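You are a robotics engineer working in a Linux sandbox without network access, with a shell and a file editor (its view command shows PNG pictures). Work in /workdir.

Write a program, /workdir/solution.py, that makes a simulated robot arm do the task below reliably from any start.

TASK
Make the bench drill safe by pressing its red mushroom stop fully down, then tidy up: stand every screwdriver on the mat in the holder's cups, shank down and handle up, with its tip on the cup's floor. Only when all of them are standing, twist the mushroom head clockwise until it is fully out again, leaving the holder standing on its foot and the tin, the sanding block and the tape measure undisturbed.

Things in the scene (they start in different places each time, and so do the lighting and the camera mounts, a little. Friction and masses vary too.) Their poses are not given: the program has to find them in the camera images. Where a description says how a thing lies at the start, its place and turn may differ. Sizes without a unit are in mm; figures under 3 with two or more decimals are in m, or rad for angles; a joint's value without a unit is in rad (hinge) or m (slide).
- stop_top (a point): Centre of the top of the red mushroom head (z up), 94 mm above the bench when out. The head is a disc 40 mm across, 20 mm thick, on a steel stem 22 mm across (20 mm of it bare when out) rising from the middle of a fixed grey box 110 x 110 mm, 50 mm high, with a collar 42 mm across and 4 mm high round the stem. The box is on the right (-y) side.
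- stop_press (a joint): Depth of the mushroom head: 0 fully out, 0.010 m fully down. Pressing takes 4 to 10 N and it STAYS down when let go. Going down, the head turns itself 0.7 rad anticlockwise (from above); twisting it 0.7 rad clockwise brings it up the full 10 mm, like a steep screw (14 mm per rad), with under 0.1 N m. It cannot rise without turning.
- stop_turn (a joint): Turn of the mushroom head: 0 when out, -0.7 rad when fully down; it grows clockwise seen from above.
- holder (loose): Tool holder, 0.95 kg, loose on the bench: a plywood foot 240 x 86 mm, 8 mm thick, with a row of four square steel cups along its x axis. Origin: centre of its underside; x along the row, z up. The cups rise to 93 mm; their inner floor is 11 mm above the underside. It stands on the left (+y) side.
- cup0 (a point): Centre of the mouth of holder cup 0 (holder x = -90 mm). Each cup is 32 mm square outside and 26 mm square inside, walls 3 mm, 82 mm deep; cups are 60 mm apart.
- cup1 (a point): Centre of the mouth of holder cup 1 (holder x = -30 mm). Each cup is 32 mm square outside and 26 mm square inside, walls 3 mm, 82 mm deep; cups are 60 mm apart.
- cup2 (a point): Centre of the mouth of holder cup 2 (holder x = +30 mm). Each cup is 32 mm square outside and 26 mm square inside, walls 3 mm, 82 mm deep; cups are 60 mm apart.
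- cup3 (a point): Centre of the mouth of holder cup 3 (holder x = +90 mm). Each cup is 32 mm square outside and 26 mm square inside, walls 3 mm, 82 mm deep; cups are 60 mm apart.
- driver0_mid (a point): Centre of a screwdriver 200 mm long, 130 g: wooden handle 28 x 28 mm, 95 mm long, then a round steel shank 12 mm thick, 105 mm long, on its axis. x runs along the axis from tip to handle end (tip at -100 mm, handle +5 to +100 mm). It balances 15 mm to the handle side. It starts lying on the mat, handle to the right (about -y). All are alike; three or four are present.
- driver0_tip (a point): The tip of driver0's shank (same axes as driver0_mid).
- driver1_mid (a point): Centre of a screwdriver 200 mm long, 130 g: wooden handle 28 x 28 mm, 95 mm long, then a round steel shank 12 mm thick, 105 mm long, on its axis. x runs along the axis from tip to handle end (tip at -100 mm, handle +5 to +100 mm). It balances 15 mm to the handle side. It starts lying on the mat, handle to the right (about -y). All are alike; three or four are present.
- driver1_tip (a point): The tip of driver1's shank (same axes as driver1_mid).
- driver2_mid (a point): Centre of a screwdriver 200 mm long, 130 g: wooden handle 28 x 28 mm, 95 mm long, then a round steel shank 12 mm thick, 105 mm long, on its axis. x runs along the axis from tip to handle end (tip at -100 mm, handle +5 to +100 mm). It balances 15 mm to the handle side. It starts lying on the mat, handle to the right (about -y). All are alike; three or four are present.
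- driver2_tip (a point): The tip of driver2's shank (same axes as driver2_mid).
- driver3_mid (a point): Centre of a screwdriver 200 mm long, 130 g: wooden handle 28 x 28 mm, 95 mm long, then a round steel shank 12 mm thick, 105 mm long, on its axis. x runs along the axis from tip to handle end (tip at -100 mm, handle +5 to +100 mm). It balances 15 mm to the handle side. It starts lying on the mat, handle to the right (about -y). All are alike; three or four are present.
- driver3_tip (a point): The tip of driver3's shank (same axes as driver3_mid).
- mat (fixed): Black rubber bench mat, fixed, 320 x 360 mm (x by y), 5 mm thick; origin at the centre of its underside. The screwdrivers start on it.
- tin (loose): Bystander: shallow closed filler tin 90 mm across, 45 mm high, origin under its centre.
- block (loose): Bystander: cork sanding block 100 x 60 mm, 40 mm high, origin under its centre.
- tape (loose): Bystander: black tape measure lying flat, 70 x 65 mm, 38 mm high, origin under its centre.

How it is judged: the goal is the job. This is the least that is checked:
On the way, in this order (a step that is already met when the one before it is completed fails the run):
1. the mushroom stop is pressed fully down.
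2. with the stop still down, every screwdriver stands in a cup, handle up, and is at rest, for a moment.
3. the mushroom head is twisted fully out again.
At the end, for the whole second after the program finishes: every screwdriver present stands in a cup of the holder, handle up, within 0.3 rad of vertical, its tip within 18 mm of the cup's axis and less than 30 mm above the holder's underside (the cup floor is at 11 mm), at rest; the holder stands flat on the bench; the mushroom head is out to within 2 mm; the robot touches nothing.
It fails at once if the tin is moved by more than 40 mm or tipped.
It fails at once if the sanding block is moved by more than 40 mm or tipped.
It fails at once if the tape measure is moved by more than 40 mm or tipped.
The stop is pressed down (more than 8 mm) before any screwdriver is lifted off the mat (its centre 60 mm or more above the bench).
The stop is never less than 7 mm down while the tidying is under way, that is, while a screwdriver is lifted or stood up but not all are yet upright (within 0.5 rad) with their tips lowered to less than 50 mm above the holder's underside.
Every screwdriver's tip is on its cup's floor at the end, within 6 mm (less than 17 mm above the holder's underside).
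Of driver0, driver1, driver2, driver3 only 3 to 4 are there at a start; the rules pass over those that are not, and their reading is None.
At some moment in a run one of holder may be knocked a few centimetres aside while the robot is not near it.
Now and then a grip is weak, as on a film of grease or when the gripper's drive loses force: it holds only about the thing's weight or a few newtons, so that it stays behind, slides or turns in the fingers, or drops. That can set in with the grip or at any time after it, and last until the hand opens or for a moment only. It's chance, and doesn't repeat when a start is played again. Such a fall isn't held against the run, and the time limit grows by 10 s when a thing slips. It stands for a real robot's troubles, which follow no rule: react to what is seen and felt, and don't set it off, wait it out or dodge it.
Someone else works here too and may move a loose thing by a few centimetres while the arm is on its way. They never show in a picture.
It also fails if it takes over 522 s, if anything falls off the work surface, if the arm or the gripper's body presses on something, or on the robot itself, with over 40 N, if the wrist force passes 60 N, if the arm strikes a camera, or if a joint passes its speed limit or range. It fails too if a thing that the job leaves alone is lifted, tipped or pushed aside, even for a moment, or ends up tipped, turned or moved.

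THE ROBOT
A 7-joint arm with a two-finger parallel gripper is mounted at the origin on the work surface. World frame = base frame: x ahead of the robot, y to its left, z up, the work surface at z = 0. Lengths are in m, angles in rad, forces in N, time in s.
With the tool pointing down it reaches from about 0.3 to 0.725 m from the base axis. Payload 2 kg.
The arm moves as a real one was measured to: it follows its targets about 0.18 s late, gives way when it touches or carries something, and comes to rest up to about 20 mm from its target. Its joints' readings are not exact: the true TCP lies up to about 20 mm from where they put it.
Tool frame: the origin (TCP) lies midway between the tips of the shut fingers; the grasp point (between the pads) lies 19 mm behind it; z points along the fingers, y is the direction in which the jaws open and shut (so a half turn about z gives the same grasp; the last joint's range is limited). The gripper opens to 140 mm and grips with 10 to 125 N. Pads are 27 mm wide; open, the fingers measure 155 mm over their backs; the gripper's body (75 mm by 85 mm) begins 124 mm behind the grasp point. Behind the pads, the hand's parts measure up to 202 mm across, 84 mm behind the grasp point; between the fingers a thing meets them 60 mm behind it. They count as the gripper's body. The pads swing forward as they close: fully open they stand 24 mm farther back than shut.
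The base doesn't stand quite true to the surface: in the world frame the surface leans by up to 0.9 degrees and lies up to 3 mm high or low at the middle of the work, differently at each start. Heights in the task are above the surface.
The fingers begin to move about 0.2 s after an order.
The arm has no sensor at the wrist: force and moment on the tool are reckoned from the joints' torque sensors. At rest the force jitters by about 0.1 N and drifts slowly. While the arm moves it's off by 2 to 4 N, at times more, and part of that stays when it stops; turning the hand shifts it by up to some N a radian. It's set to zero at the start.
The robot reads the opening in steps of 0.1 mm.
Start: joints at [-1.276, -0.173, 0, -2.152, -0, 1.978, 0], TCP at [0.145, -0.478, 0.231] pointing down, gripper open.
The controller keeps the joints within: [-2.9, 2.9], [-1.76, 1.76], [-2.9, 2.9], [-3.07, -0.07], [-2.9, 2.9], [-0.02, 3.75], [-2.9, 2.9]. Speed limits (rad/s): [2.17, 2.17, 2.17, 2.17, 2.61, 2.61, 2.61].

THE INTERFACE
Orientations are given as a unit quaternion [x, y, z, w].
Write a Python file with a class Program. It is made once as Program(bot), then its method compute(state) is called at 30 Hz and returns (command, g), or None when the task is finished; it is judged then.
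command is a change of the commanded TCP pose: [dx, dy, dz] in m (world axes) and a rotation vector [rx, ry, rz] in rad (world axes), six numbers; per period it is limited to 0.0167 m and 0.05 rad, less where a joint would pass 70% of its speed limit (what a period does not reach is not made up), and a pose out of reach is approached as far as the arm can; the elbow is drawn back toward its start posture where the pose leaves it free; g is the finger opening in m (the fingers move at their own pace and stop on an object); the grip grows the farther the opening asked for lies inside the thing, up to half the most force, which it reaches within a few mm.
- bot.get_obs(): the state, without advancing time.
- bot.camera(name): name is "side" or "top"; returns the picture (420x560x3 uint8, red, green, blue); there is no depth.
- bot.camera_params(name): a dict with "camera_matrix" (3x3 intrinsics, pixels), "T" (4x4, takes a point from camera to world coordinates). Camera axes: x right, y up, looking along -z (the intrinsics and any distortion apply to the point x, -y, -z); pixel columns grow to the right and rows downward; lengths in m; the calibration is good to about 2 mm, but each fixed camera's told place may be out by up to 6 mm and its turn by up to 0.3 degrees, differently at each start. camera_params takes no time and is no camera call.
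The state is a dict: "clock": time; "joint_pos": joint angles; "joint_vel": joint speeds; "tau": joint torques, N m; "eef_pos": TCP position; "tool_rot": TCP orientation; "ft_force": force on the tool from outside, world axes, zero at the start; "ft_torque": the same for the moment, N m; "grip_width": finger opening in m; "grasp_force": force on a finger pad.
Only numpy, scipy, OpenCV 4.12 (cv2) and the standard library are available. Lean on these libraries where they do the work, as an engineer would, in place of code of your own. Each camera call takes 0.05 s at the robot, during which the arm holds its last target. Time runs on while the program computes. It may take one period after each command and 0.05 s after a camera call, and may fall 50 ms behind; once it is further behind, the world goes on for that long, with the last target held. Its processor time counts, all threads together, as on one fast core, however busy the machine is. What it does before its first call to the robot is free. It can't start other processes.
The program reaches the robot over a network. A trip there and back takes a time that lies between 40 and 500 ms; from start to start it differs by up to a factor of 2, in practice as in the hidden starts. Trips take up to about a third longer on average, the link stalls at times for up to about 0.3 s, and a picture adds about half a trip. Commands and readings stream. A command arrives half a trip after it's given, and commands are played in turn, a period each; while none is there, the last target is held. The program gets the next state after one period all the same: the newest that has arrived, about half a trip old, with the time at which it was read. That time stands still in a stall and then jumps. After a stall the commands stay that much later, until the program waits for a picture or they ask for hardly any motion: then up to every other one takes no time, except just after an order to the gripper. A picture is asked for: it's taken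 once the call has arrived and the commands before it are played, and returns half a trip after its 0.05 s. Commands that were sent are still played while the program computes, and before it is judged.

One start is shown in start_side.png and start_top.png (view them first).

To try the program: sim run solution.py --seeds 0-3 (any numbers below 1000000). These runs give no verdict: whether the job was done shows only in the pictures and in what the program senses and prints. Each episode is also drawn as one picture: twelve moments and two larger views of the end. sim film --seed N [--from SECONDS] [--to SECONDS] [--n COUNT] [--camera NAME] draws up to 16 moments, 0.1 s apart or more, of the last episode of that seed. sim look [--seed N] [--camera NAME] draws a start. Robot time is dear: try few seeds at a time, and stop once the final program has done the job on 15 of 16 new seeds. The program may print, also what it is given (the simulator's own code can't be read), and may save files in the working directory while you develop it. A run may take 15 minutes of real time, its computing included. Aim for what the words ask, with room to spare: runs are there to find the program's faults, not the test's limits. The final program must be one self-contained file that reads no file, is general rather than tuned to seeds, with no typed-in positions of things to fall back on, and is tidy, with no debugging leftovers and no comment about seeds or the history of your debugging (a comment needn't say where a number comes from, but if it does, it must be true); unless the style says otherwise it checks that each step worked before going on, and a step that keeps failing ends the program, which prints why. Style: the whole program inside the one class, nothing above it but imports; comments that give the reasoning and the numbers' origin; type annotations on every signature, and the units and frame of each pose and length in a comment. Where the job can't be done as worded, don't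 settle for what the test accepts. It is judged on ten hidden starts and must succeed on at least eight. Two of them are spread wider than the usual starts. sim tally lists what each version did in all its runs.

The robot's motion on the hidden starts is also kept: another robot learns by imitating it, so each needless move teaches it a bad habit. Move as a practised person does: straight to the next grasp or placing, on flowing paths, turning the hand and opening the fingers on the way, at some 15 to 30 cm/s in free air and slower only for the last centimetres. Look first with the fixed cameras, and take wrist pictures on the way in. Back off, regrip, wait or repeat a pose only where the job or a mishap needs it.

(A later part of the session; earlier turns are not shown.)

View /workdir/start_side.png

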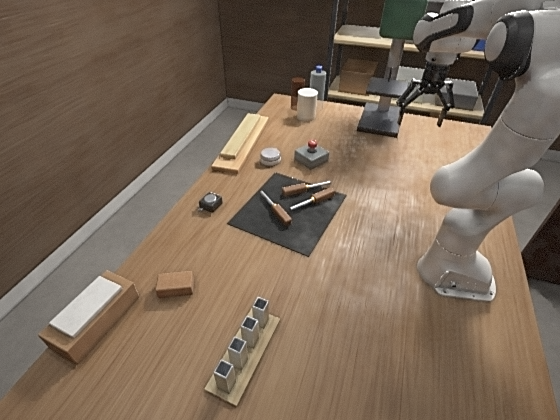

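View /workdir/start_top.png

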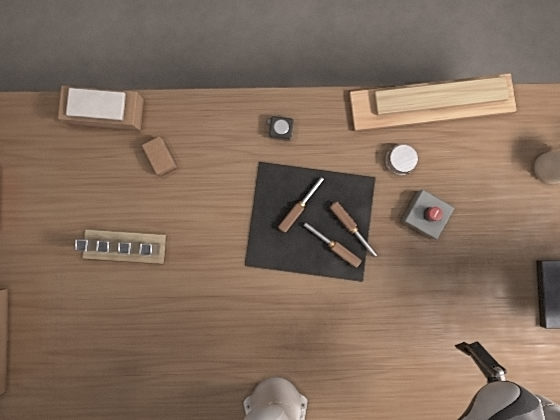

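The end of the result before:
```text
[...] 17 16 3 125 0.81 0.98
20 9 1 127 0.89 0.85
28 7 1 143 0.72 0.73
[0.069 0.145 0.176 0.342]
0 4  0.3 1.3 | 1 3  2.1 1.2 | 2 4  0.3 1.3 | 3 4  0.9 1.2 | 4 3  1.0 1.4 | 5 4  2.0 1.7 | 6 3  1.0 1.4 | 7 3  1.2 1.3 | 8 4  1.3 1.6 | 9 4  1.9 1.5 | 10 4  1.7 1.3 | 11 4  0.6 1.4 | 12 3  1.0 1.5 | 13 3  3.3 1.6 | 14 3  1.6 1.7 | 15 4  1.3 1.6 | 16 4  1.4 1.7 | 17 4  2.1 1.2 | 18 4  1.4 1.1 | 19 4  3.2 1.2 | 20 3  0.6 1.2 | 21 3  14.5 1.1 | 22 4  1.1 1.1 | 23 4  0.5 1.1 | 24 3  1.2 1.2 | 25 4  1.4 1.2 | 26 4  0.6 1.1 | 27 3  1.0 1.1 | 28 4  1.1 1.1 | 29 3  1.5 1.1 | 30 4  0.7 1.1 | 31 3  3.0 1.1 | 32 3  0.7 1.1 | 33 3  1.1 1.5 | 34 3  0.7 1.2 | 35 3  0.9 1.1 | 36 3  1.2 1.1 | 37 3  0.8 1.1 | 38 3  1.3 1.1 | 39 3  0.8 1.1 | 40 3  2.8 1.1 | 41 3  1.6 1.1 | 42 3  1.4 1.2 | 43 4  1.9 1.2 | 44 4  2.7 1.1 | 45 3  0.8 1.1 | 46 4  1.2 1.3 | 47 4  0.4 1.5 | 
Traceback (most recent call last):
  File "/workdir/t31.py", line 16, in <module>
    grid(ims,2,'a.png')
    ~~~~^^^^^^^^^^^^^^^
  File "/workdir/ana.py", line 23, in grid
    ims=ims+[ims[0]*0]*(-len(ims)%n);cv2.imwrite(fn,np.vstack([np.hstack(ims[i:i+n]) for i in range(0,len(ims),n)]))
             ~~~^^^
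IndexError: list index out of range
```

```bash
cd /workdir && cat src/j_task.py
```

```text
    # ------------------------------------------------------------------ the job

    def press_stop(self) -> Action:
        """Press the head down with an edge of the shut fingertips, under which it turns freely.

        The hand leans so that both cameras see the fingers, which finds the joints' errors.
        """
        turns = self.hand_turns(self.HEADINGS, [0.35]).reshape(-1, 4, 4)
        edges = np.outer(-0.0135 * np.sign(turns[:, 2, 0]), [1, 0, 0])  # m, tool frame
        turns[:, :3, 3] = -(turns[:, :3, :3] @ edges[..., None])[..., 0]
        for push in (20.0, 27.0, 27.0):  # N; twice what the stop may take, then more
            top = self.place(self.pose("stop"), self.HEAD_TOP * self.UP)
            above = self.moved(turns, top + 0.04 * self.UP)
            q, strain = self.solve(above)
            hidden = self.unseen(q, top + np.outer([0.0, 0.04, 0.07], self.UP)).sum(axis=0)
            best = np.argmin(strain + self.effort(self.q, q) + 2 * hidden)
            yield from self.travel(above[best], 0.05 * self.UP, 0.0)
            yield from self.look(fixed=("stop", "head"))
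            top = self.place(self.pose("stop"), self.HEAD_TOP * self.UP)
            touch, unloaded = self.moved(turns[best], top), self.state["ft_force"][2]
            yield from self.approach(touch, self.UP, edges[best], gate=0.008, tolerance=0.005)
            pressed = False
            for n in range(1, 50 + self.lag):
                sunk = self.moved(touch, -self.HEAD_TRAVEL * self.ease(n / 15) * self.UP)
                yield self.step(sunk, push=push * self.ease(n / 20))
                # Down is where the fingers stand 10 mm lower and bear more than the stop can take.
                depth = top[2] - self.place(self.pose("hand"), edges[best])[2]
                borne = self.state["ft_force"][2] - unloaded
                pressed = -0.003 < depth - self.HEAD_TRAVEL < 0.01 and borne > 14
                if pressed and n > 20:
                    break
            joints = self.state["joint_pos"]
            for n in range(7, -1, -1):
                yield self.step(self.goal, push=push * n / 8)
            self.way_out = 0.035 * self.UP
            if pressed:
                # The touch tells the hand's height better than the pictures do.
                self.reset("depth", self.HEAD_TRAVEL, 0.0005)
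                self.measure(lambda x: (self.place(self.pose("hand", x, joints), edges[best])
                                        - self.pose("head", x)[:, :3, 3])[:, 2], 0.001)
                return
        raise self.Failure("the stop does not go down")

    def take_stock(self, suspects: Sequence[int] = ()) -> Action:
        """After a mishap, find every screwdriver: in the latest look, or with the arm out of the way.

        Suspects are empty cups into which one may have fallen; only at the very last is any cup.
        """
        for side in (-1, 1):
            if self.count_up(suspects):
                return
            # Drawn in beside the base, the arm hides little of the bench from either camera.
            bearing = -0.75 + 0.35 * side
            clear = self.moved(self.hand_turns(self.HEADINGS, [0.0])[:, 0, 0],
                               (0.4 * np.cos(bearing), 0.4 * np.sin(bearing), 0.25))
            q, strain = self.solve(clear)
            yield from self.travel(clear[np.argmin(strain + self.effort(self.q, q))], np.zeros(3))
            yield from self.look()
        if not self.count_up(self.order):
            raise self.Failure("a screwdriver is neither in a cup nor to be seen on the bench")

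    def seek_afresh(self, index: int) -> Action:
        """Forget where a lying screwdriver was, and search for it."""
        del self.loose[index]
        yield from self.look()
        yield from self.take_stock()

    def back_off(self, index: int) -> Action:
        """Leave a failed grasp of a lying screwdriver; after every second one, doubt where it lies."""
        self.fumbles += 1
        back = -self.goal[:3, 2]
        if self.fumbles % 2:
            self.way_out = 0.05 * back
        else:
            yield from self.shift(self.STAND_OFF * back)
            yield from self.seek_afresh(index)

    def pick(self, index: int, grasp: np.ndarray) -> Action:
        """Grasp a lying screwdriver at a tool pose in its frame; return whether it is in the hand."""
        driver = self.lying(self.loose[index])
        above = self.stood_off(driver @ grasp)
        yield from self.travel(above, -0.04 * above[:3, 2], self.AJAR)
        # Once the filter has seen the hand here and at the holder, a clear top view is enough.
        hidden = self.unseen(self.q[None], self.place(driver, self.SPINE))[0, 0]
        plain = self.filled and hidden < 0.3 and self.on_mat(self.loose[index])
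        yield from self.look(("top",) if plain else ("top", "side"))

        turn = self.head_turn()
        if turn is not None and turn < self.HEAD_TURN - 0.14:  # less than 8 mm down
            yield from self.press_stop()
            return False
        if not self.track_driver(index):
            yield from self.seek_afresh(index)
            return False

        driver = self.lying(self.loose[index])
        target = driver @ grasp
        # At the gate the fingertips are still above the handles.
        if not (yield from self.approach(target, -target[:3, 2], self.PINCH, gate=0.038, tolerance=0.004)):
            yield from self.back_off(index)
            return False
        self.grip = 0.0  # the firmest grip, and the fingers shut at once if the screwdriver is lost
        yield from self.hold(self.lag + 20, lambda: self.state["grasp_force"] > 45)
        hand = np.linalg.inv(driver) @ self.pose("hand")
        pinched = self.place(hand, self.PINCH)
        misfit = abs(self.state["grip_width"] - self.thickness(pinched[0]))
        # A handle that is wedged somewhere may lie on its edge, and then measures up to 40 mm.
        if self.state["grasp_force"] < 20 or misfit > (0.007 if self.on_mat(self.loose[index]) else 0.013):
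            self.grip = self.AJAR
            yield from self.hold(10)
            yield from self.back_off(index)
            return False
        pitch = np.arctan2(-hand[0, 2], hand[0, 0])
        self.held = np.array([pinched[0], pinched[2] * np.sign(hand[1, 1]), pitch])
        self.taken, self.loosened, self.fumbles = self.loose.pop(index), False, 0
        self.way_out = 0.07 * self.UP
        return True

    def let_go(self, way_out: np.ndarray) -> Action:
        """Open wide enough for a screwdriver to lean freely; way_out (m, world) is the retreat."""
        self.grip, self.held, self.way_out = 0.062, None, way_out
        yield from self.hold(11)  # the fingers start 0.2 s late

    def recover(self) -> Action:
        """Find the screwdriver that slipped from the hand."""
        gone = np.linalg.norm(self.pose("hand")[:2, 3] - self.taken[:2])
        if gone < 0.18:  # m, about as far as the hand gets before news of an early slip arrives
            self.loose.append(self.taken)
        if gone < 0.08:
            # It stayed behind or fell straight back, so the look before the next grasp will do.
            self.grip, self.held = self.AJAR, None
            return
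        tip = self.place(np.linalg.inv(self.pose("holder")) @ self.goal @ self.in_hand(self.held), self.TIP)
        below = [cup for cup, x in enumerate(self.CUP_X) if np.hypot(tip[0] - x, tip[1]) < 0.02]
        yield from self.let_go(0.04 * self.UP)
        yield from self.look()
        yield from self.take_stock(below)

    def in_cup(self, cup: int) -> Action:
        """Before letting go, check that the holder is still round the shank; return whether it is.

        In the cup the shank is at most 7 mm off its axis, beside it at least 22 mm. A tip that is
        inside the cup and within 35 mm of its floor drops the rest of the way.
        """
        foot = self.place(self.pose("holder"), self.box((0, 0, 0.04), (0.24, 0.086, 0.08)))
        top, side = self.unseen(self.q[None], foot)[:, 0]
        clearer = "top" if top < side else "side"
        yield from self.look(("top", "side") if min(top, side) > 0.4 else (clearer,), touching=True)
        driver = np.linalg.inv(self.pose("holder")) @ self.pose("hand") @ self.in_hand(self.held)
        offset = self.place(driver, self.TIP / 2)[:2] - (self.CUP_X[cup], 0)
        return np.abs(offset).max() < 0.014 and self.place(driver, self.TIP)[2] < self.CUP_FLOOR + 0.035

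    def put(self) -> Action:
        """Stand the screwdriver in the next cup, or if it is lost on the way, find it again."""
        cup, heading, misses = self.next_cup(), None, 0
        depth = self.CUP_MOUTH - self.CUP_FLOOR + 0.003  # the soft arm takes up the last 3 mm
        # If the tip misses twice, the next tries aim a little ahead, behind and to the sides.
        nudges = 0.006 * np.array([[0, 0, 0], [0, 0, 0], [0, 0, 1], [0, 0, -1], [0, 1, 0], [0, -1, 0]])
        for _ in range(10):
            if heading is None:
                poses, q, cost = self.placings(cup, self.filled, self.in_hand(self.held)[None])
                view = 4 * self.loosened * self.end_on(poses[0])  # after a slip, a good view matters most
                heading = np.argmin(cost[0] + self.effort(self.q, q[0]) + view)
                if cost[0, heading] > self.AWKWARD:
                    yield from self.lay_down()
                    return
                yield from self.travel(poses[0, heading], 0.04 * self.UP)
            if not self.dropped():
                yield from self.look()
            if self.dropped():
                break
            # After a slip that is large, or badly seen, the hand turns to suit and looks again.
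            if self.track_held() > (0.006 if self.end_on(self.goal) > 0.5 else 0.018):
                heading, self.way_out = None, 0.03 * self.UP
                continue
            hold = self.in_hand(self.held)
            entering, seated = (self.standing(cup, self.CUP_MOUTH - depth, self.HEADINGS, lean)[heading]
                                @ self.rigid(0.0, nudges[misses]) for lean in (self.LEAN, -self.LEAN))
            # The tip must be in line 8 mm above the mouth, and is past any harm 12 mm below it.
            down = yield from self.approach(
                entering @ np.linalg.inv(hold), entering[:3, 0], self.place(hold, self.TIP),
                gate=depth + 0.008, tolerance=0.0025, guard=depth - 0.012, final=seated @ np.linalg.inv(hold))
            if down and (yield from self.in_cup(cup)) and not self.dropped():
                self.filled.append(cup)
                self.seated.add(cup)
                yield from self.let_go(-0.09 * self.goal[:3, 2])
                return
            misses, self.loosened = misses + 1, True
            if self.dropped() or misses == len(nudges):
                break
            tip = self.place(np.linalg.inv(self.pose("holder")) @ self.goal @ hold, self.TIP)
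            yield from self.shift((self.HOVER - tip[2]) * self.UP)
        if not self.dropped():
            raise self.Failure("a screwdriver does not go into its cup")
        yield from self.recover()

    def lay_down(self) -> Action:
        """Lay the screwdriver on a free part of the mat, across the arm's reach, for a better grasp."""
        mat = np.linalg.inv(self.pose("bench")) @ self.pose("mat")
        grid = np.linspace(-0.09, 0.09, 7)  # m, mat frame
        spots = self.place(mat, np.array([(x, y, 0.0) for x in grid for y in grid]))
        places = np.array([(x, y, np.arctan2(y, x) + turn, self.MAT_TOP + self.HANDLE / 2, 0.0)
                           for x, y, _ in spots for turn in (-np.pi / 2, np.pi / 2)])
        drivers = self.lying(places)
        # Of the two ways up that the screwdriver can lie, the one with the hand above it.
        hand = np.linalg.inv(self.in_hand(self.held))
        targets = drivers @ self.rigid((np.pi * (hand[2, 2] > 0), 0, 0), 0.0) @ hand
        q, cost = self.solve(targets)
        cost += self.effort(self.q, q) + self.crowding(q, self.filled)
        cost += 10 * np.linalg.norm(places[:, :2] - mat[:2, 3], axis=1)
        for other in self.loose:
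            apart = self.place(drivers, self.SPINE)[:, :, None] - self.place(self.lying(other), self.SPINE)
            cost += 400 * (0.06 - np.linalg.norm(apart, axis=3).min(axis=(1, 2))).clip(min=0)
        best = np.argmin(cost)
        if cost[best] > 3 * self.AWKWARD:
            raise self.Failure("a screwdriver sits in the hand so that it can be neither stood nor laid")
        yield from self.travel(self.moved(targets[best], 0.005 * self.UP), 0.15 * self.UP)
        if self.dropped():
            yield from self.recover()
        else:
            self.loose.append(places[best])
            yield from self.let_go(-0.06 * self.goal[:3, 2])

    def tidy_one(self) -> Action:
        """Stand up the handiest screwdriver; one that has fallen awkwardly is first moved to the mat."""
        # Those that lie off the mat or on top of others go first: standing ones would hem them in.
        cost, index, grasp = min(self.options(self.next_cup(), self.filled),
                                 key=lambda option: (self.on_mat(self.loose[option[1]]), option[0]))
        direct = cost < self.AWKWARD
        if not direct:
            tilts = np.linspace(-0.9, 0.9, 9)
            pinches = (self.BALANCE, 0.05, 0.08, -0.025, -0.055, -0.085)
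            grasps = np.concatenate([self.grasps(pinch, tilts) for pinch in pinches])
            costs = self.grasp_costs(index, grasps)[1] + 20 * np.abs(grasps[:, 0, 3] - self.BALANCE)
            if costs.min() > 2 * self.AWKWARD:
                raise self.Failure("a screwdriver lies where the hand cannot get at it")
            grasp = grasps[np.argmin(costs)]
        if (yield from self.pick(index, grasp)):
            yield from (self.put() if direct else self.lay_down())

    def twist_stop(self) -> Action:
        """Twist the head out, provided that all screwdrivers are seen standing; return if they are."""
        turns = self.hand_turns(self.HEADINGS, [0.0])[:, 0, 0]
        twist = self.HEAD_TURN + 0.15  # rad; the arm's spring and the pads take up the excess
        for attempt in range(4):
            above = self.moved(turns, self.pose("head")[:3, 3] + 0.035 * self.UP)
            q, strain = self.solve(above)
            best = np.argmin(strain + self.effort(self.q, q) + 10 * (q[:, 6] + twist > 2.4))
            yield from self.travel(above[best], 0.05 * self.UP, 0.07)
            yield from self.look(fixed=("stop",))
            if attempt == 0:
                yield from self.take_stock()
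                if self.loose:
                    return False
                if np.linalg.norm(self.between(self.goal, above[best])[:3]) > 0.03:
                    yield from self.travel(above[best], 0.05 * self.UP, 0.07)
            grasp = self.moved(turns[best], self.pose("head")[:3, 3] - 0.017 * self.UP)
            yield from self.approach(grasp, self.UP, self.PINCH, gate=0.022, tolerance=0.005)
            self.grip = 0.036  # m, 4 mm inside the head
            yield from self.hold(self.lag + 20, lambda: self.state["grasp_force"] > 5)
            # The hand rises with the head, along its thread.
            for n in range(1, 42):
                turn = twist * self.ease(n / 36)
                rise = (self.HEAD_TRAVEL + 0.002) * min(turn / self.HEAD_TURN, 1)
                yield self.step(self.moved(grasp, rise * self.UP, -turn * self.UP))
            self.grip = 0.07
            yield from self.hold(10)
            self.reset("depth", 0.0, 0.001)

            # Withdraw to the nearest place from which the top camera sees the head's stripe.
            ways = self.rigid(np.outer(self.HEADINGS[::2], self.UP), 0.0)[:, :3, 0]
            away = np.concatenate([self.moved(np.tile(self.goal, (12, 1, 1)), reach * ways + 0.09 * self.UP,
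                                              0.2 * np.cross(self.UP, ways)) for reach in (0.05, 0.12, 0.2)])
            q, strain = self.solve(away)
            hidden = self.unseen(q, self.place(self.pose("head"), self.cylinder(0.035, 0, 0, 2)))[0]
            self.way_out = 0.06 * self.UP
            best = np.argmin(strain + self.effort(self.q, q) + 20 * hidden)
            yield from self.travel(away[best], np.zeros(3))
            yield from self.look(("top",))
            turn = self.head_turn()
            # 0.09 rad is 1.3 mm. If the stripe cannot be made out, a second twist makes sure.
            out = attempt > 0 if turn is None else turn < 0.09
            if out:
                return True
            self.reset("depth", self.HEAD_TRAVEL * (turn or 0.0) / self.HEAD_TURN, 0.001)
        raise self.Failure("the stop does not twist out")

    def job(self) -> Action:
        """The whole task, in the order it is asked for."""
        self.survey()
        self.choose_order()
        yield from self.press_stop()
        for _ in range(self.total + 12):  # each round takes some 15 s, so this fits the time allowed
            if self.loose:
                yield from self.tidy_one()
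            elif (yield from self.twist_stop()):
                return
        raise self.Failure("too many grasps have failed")
```

```bash
cd /workdir && cat > ends.py <<'E'
import re,sys,cv2,numpy as np
t=open(sys.argv[1]).read();ims=[]
for s,p in re.findall(r'seed (\d+) drawn, picture: (\S+)',t):
    im=cv2.imread(p)[675:];a=np.hstack([im[80:350,60:520],im[140:410,740:1040]]);a=cv2.resize(a,None,fx=1.25,fy=1.25,interpolation=cv2.INTER_CUBIC);cv2.putText(a,s,(5,20),0,.7,(0,255,255),2);ims.append(a)
cv2.imwrite('a.png',np.vstack([np.hstack(ims[i:i+2]) for i in range(0,len(ims),2)]))
E
md5sum solution.py; sim run solution.py --seeds 100-103 > v1.txt; grep -v drawn v1.txt; python3 ends.py v1.txt
```

View /workdir/a.png

```text
d3d39011ae083122be6588e2ed80eb6f  solution.py
seed 100: ran (75.25 s, 2.77 s of it while the program computed)
  peaks (forces smoothed over 0.04 s; joint_speed as a share of its limit): {'wrist_N': 20.75, 'joint_speed': 0.44}; upsets: ['holder knocked at 20.3 s']
  printed:
    Done: the screwdrivers stand in the holder and the stop is out again.
seed 101: ran (85.61 s, 3.22 s of it while the program computed)
  peaks (forces smoothed over 0.04 s; joint_speed as a share of its limit): {'wrist_N': 21.09, 'joint_speed': 0.46}; upsets: ['holder knocked at 34.0 s']
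  printed:
    Done: the screwdrivers stand in the holder and the stop is out again.
seed 102: ran (76.31 s, 2.71 s of it while the program computed)
  peaks (forces smoothed over 0.04 s; joint_speed as a share of its limit): {'wrist_N': 22.23, 'joint_speed': 0.44}; upsets: ['holder was moved 26 mm at 21.2 s', 'holder knocked at 58.1 s']
  printed:
    Done: the screwdrivers stand in the holder and the stop is out again.
seed 103: ran (62.84 s, 2.98 s of it while the program computed)
  peaks (forces smoothed over 0.04 s; joint_speed as a share of its limit): {'wrist_N': 23.88, 'joint_speed': 0.42}; upsets: ['holder was moved 18 mm at 15.1 s', 'holder knocked at 37.2 s']
  printed:
    Done: the screwdrivers stand in the holder and the stop is out again.
4 run
```

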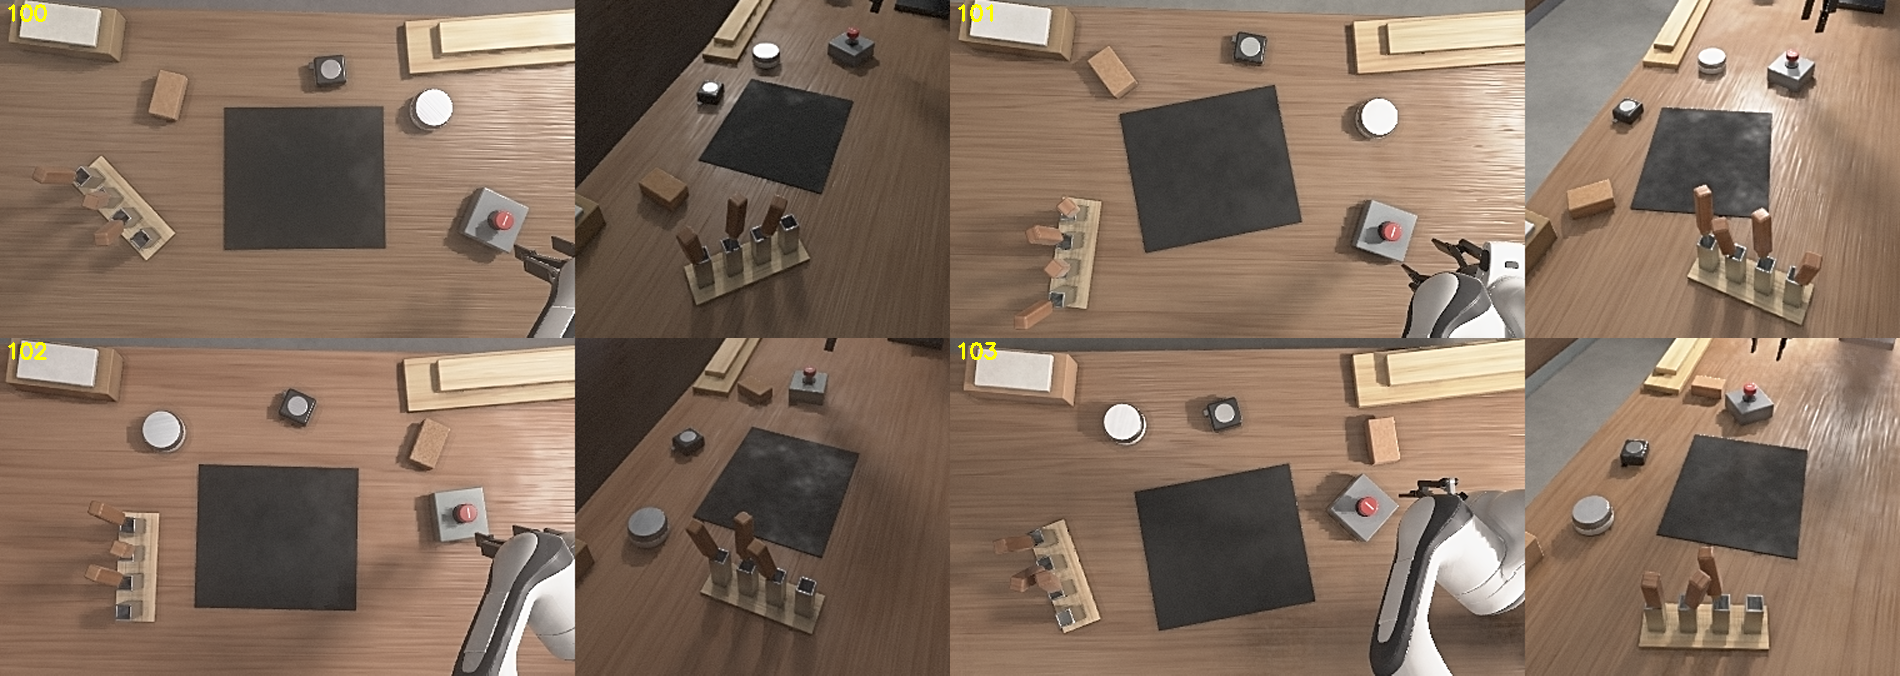

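```bash
cd /workdir && sim run solution.py --seeds 104-107 > v2.txt; grep -v drawn v2.txt; python3 ends.py v2.txt
```

View /workdir/a.png

```text
seed 104: ran (81.99 s, 2.9 s of it while the program computed)
  peaks (forces smoothed over 0.04 s; joint_speed as a share of its limit): {'wrist_N': 22.24, 'joint_speed': 0.45}; upsets: ['holder knocked at 31.4 s']
  printed:
    Done: the screwdrivers stand in the holder and the stop is out again.
seed 105: ran (84.66 s, 2.96 s of it while the program computed)
  peaks (forces smoothed over 0.04 s; joint_speed as a share of its limit): {'wrist_N': 23.83, 'joint_speed': 0.41}; upsets: ['holder was moved 29 mm at 20.1 s', 'holder knocked at 49.8 s']
  printed:
    Done: the screwdrivers stand in the holder and the stop is out again.
seed 106: ran (77.89 s, 2.95 s of it while the program computed)
  peaks (forces smoothed over 0.04 s; joint_speed as a share of its limit): {'wrist_N': 21.08, 'joint_speed': 0.42}; upsets: ['holder knocked at 55.2 s']
  printed:
    Done: the screwdrivers stand in the holder and the stop is out again.
seed 107: ran (74.73 s, 2.71 s of it while the program computed)
  peaks (forces smoothed over 0.04 s; joint_speed as a share of its limit): {'wrist_N': 22.3, 'joint_speed': 0.43}; upsets: ['holder knocked at 19.9 s']
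  printed:
    Done: the screwdrivers stand in the holder and the stop is out again.
4 run
```

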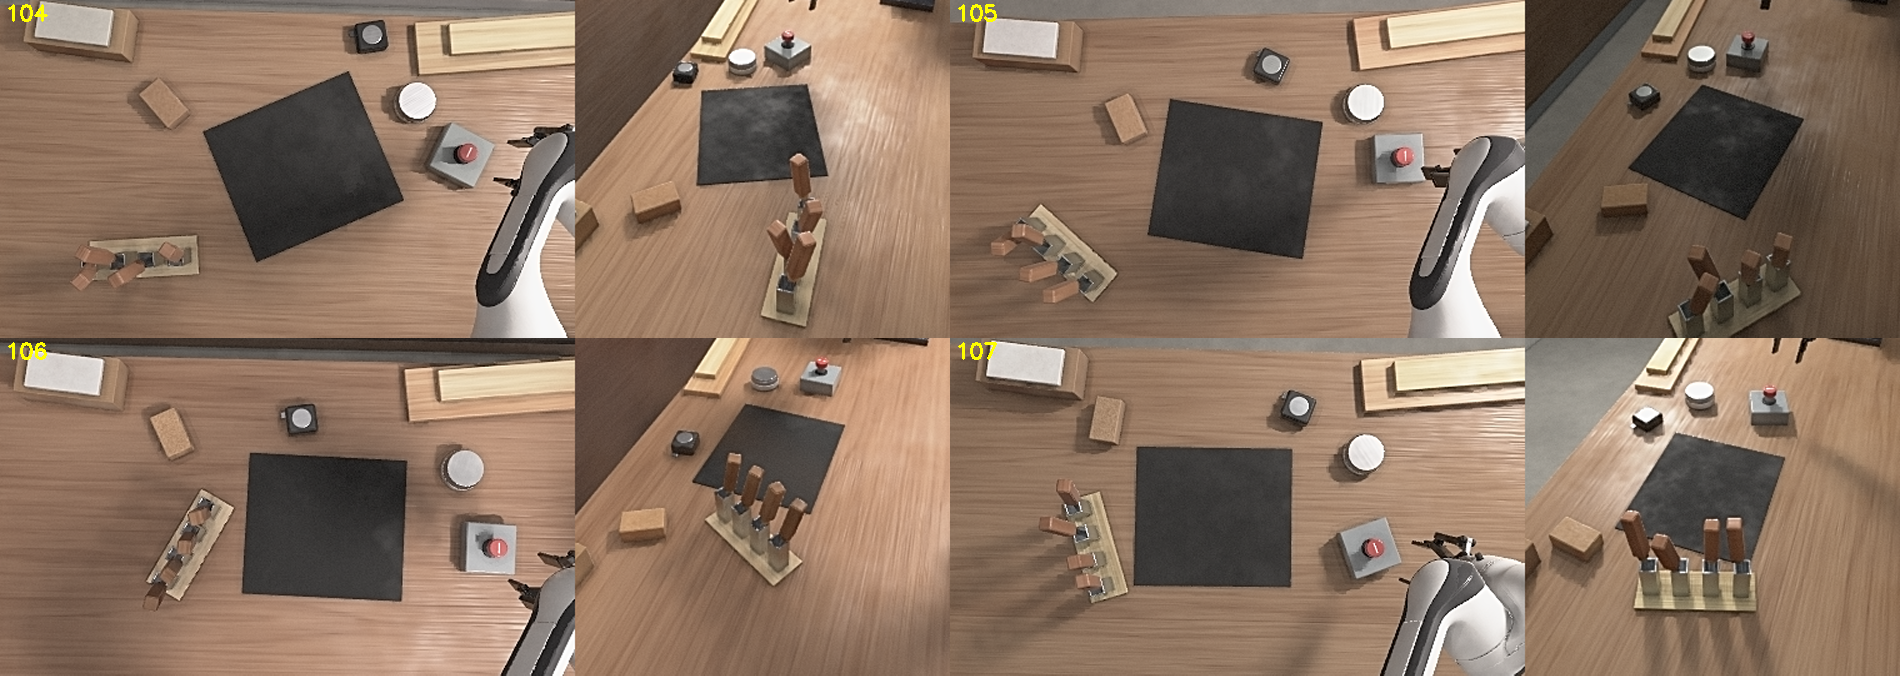

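```bash
cd /workdir && sim run solution.py --seeds 108-111 > v3.txt; grep -v drawn v3.txt; python3 ends.py v3.txt
```

View /workdir/a.png

```text
seed 108: ran (78.86 s, 2.73 s of it while the program computed)
  peaks (forces smoothed over 0.04 s; joint_speed as a share of its limit): {'wrist_N': 21.7, 'joint_speed': 0.39}; upsets: ['holder was moved 27 mm at 21.6 s', 'holder knocked at 37.4 s']
  printed:
    Done: the screwdrivers stand in the holder and the stop is out again.
seed 109: ran (78.52 s, 2.77 s of it while the program computed)
  peaks (forces smoothed over 0.04 s; joint_speed as a share of its limit): {'wrist_N': 20.53, 'joint_speed': 0.44}
  printed:
    Done: the screwdrivers stand in the holder and the stop is out again.
seed 110: ran (89.54 s, 2.98 s of it while the program computed)
  peaks (forces smoothed over 0.04 s; joint_speed as a share of its limit): {'wrist_N': 20.47, 'joint_speed': 0.41}; upsets: ['holder knocked at 43.1 s']
  printed:
    Done: the screwdrivers stand in the holder and the stop is out again.
seed 111: ran (127.31 s, 3.29 s of it while the program computed)
  peaks (forces smoothed over 0.04 s; joint_speed as a share of its limit): {'wrist_N': 20.82, 'joint_speed': 0.49}; upsets: ['holder knocked at 26.2 s']
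  printed:
    Done: the screwdrivers stand in the holder and the stop is out again.
4 run
```

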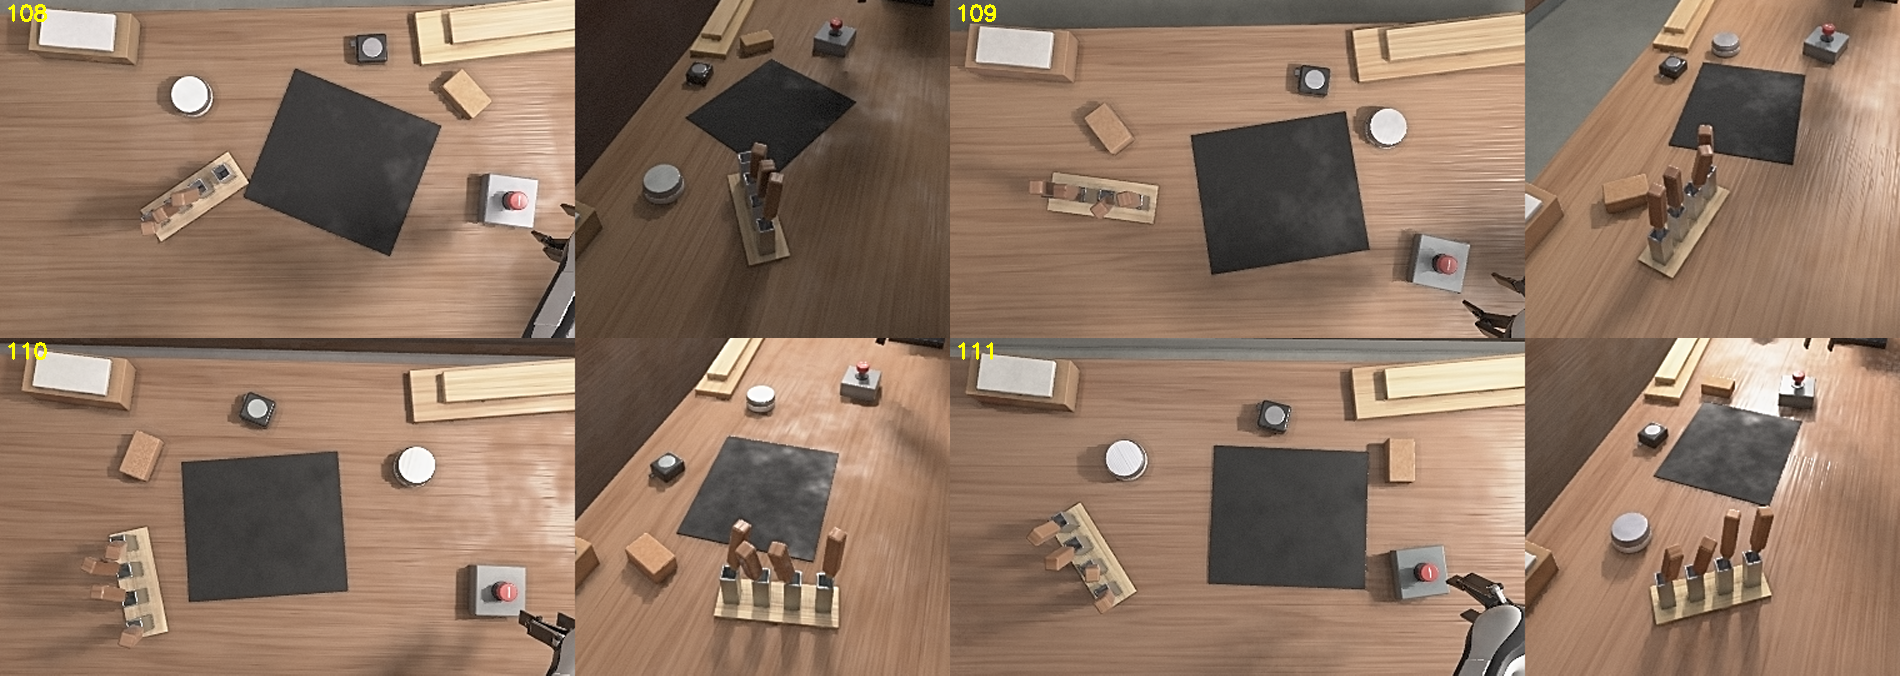

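```bash
cd /workdir && sim film --seed 111 --from 5 --to 125 --n 16 --camera side; sim run solution.py --seeds 112-115 > v4.txt; grep -v drawn v4.txt; python3 ends.py v4.txt; cp $(ls -t pics/part_*_111.png | head -1) b.png
```

View /workdir/a.png

View /workdir/b.png

```text
picture: /workdir/pics/part_4_111.png
seed 112: ran (102.4 s, 2.5 s of it while the program computed)
  peaks (forces smoothed over 0.04 s; joint_speed as a share of its limit): {'wrist_N': 21.46, 'joint_speed': 0.45}; upsets: ['holder knocked at 37.5 s']
  printed:
    Done: the screwdrivers stand in the holder and the stop is out again.
seed 113: ran (58.25 s, 1.72 s of it while the program computed)
  peaks (forces smoothed over 0.04 s; joint_speed as a share of its limit): {'wrist_N': 22.94, 'joint_speed': 0.42}
  printed:
    Done: the screwdrivers stand in the holder and the stop is out again.
seed 114: ran (93.92 s, 2.61 s of it while the program computed)
  peaks (forces smoothed over 0.04 s; joint_speed as a share of its limit): {'wrist_N': 20.85, 'joint_speed': 0.46}; upsets: ['holder knocked at 54.3 s']
  printed:
    Done: the screwdrivers stand in the holder and the stop is out again.
seed 115: ran (68.05 s, 1.68 s of it while the program computed)
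  peaks (forces smoothed over 0.04 s; joint_speed as a share of its limit): {'wrist_N': 21.62, 'joint_speed': 0.43}; upsets: ['holder knocked at 9.6 s']
  printed:
    Done: the screwdrivers stand in the holder and the stop is out again.
4 run
```

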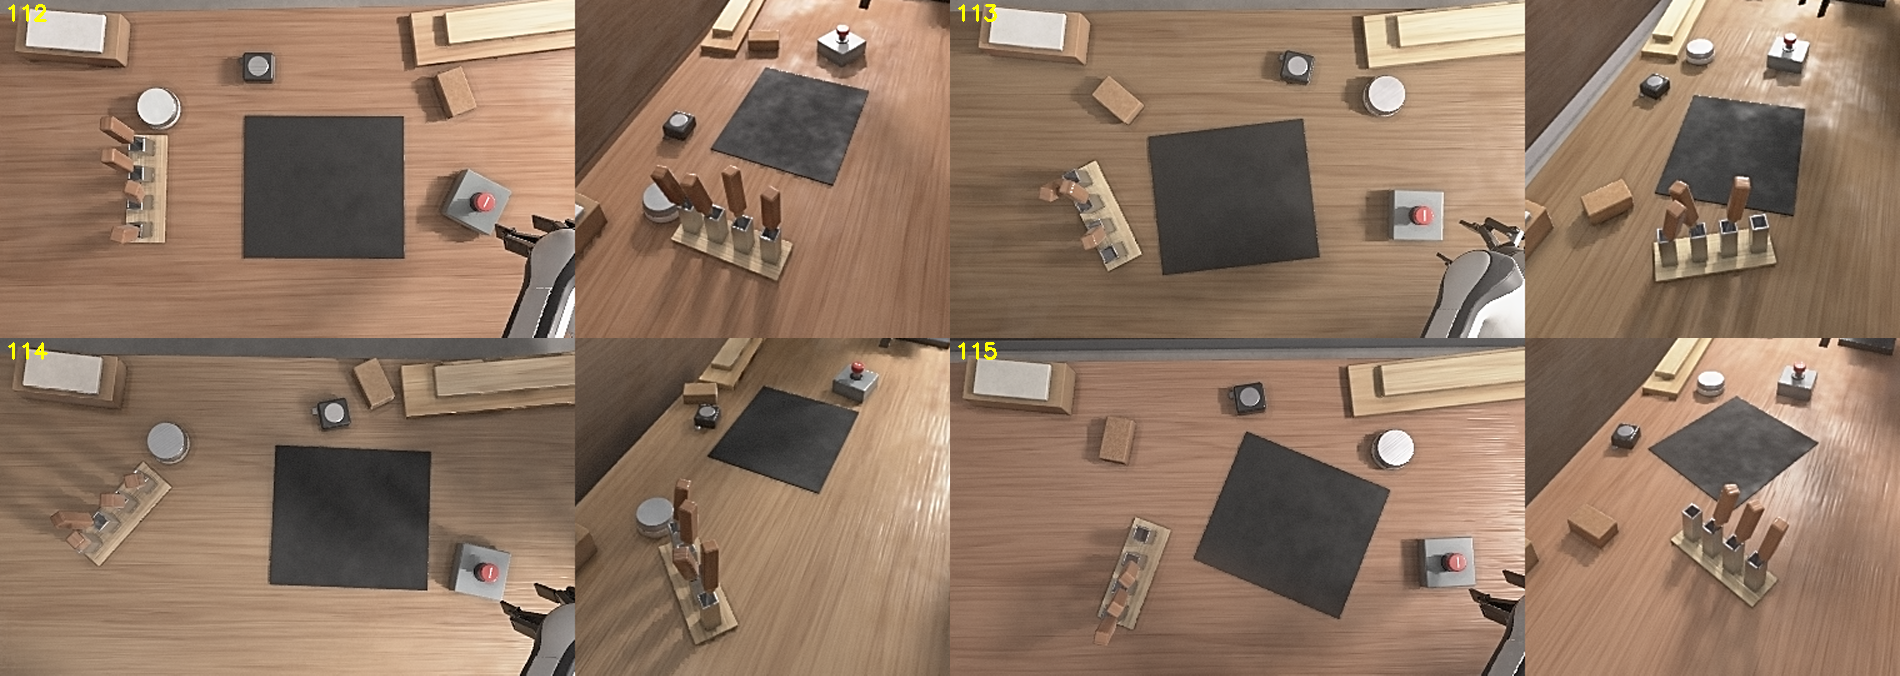

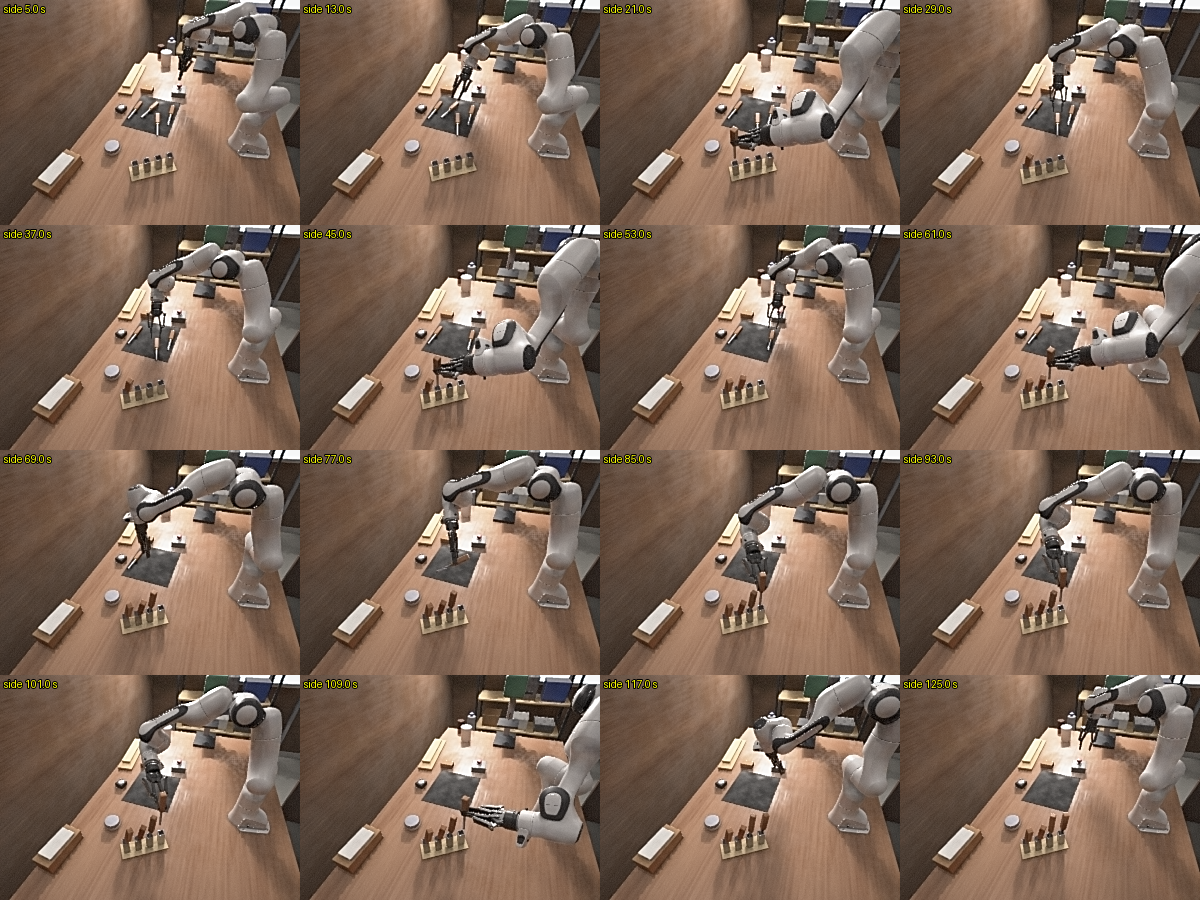

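```bash
cd /workdir && md5sum solution.py; sim tally; python3 -m pyflakes solution.py; grep -n -i "seed\|dbg\|open(\|pickle\|print(" solution.py; head -11 solution.py; wc -l solution.py; cat v[1-4].txt | grep -o "knocked\|was moved" | sort | uniq -c
```

```text
d3d39011ae083122be6588e2ed80eb6f  solution.py
versions 1-2: 48 runs
version 3, probe.py: 1 runs, on seeds 0; peak wrist force 2 N, highest fall 0 mm, largest shift of a thing to be left alone 0 mm
version 4, probe.py: 1 runs, on seeds 3; peak wrist force 2 N, highest fall 0 mm, largest shift of a thing to be left alone 0 mm
version 5, dev.py: 1 runs, on seeds 0; peak wrist force 20 N, highest fall 65 mm, largest shift of a thing to be left alone 0 mm
version 6, dev.py: 3 runs, on seeds 0-2; peak wrist force 24 N, highest fall 48 mm, largest shift of a thing to be left alone 5 mm
version 7, dev.py: 4 runs, on seeds 2-5; peak wrist force 60 N, highest fall 24 mm, largest shift of a thing to be left alone 0 mm
version 8, dev.py: 4 runs, on seeds 5-8; peak wrist force 22 N, highest fall 4 mm, largest shift of a thing to be left alone 0 mm
version 9, drop.py: 4 runs, on seeds 9-12; peak wrist force 2 N, highest fall 0 mm, largest shift of a thing to be left alone 0 mm
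version 10, drop.py: 4 runs, on seeds 9-12; peak wrist force 28 N, highest fall 90 mm, largest shift of a thing to be left alone 0 mm
version 11, drop.py: 4 runs, on seeds 9-11,13; peak wrist force 29 N, highest fall 95 mm, largest shift of a thing to be left alone 0 mm
version 12, dev.py: 4 runs, on seeds 13-16; peak wrist force 28 N, highest fall 31 mm, largest shift of a thing to be left alone 0 mm
version 13, dev.py: 4 runs, on seeds 16,48-50; peak wrist force 23 N, highest fall 0 mm, largest shift of a thing to be left alone 0 mm
version 14, solution.py as it stands: 16 runs, on seeds 100-115; peak wrist force 24 N, highest fall 3 mm, largest shift of a thing to be left alone 0 mm
168:            print("Done: the screwdrivers stand in the holder and the stop is out again.")
170:            print(f"Giving up: {reason}.")
import itertools
from collections import deque
from collections.abc import Callable, Generator, Sequence
from typing import Any, NamedTuple

import cv2
import numpy as np
from scipy.spatial.transform import Rotation


class Program:
1681 solution.py
     14 knocked
      4 was moved
```

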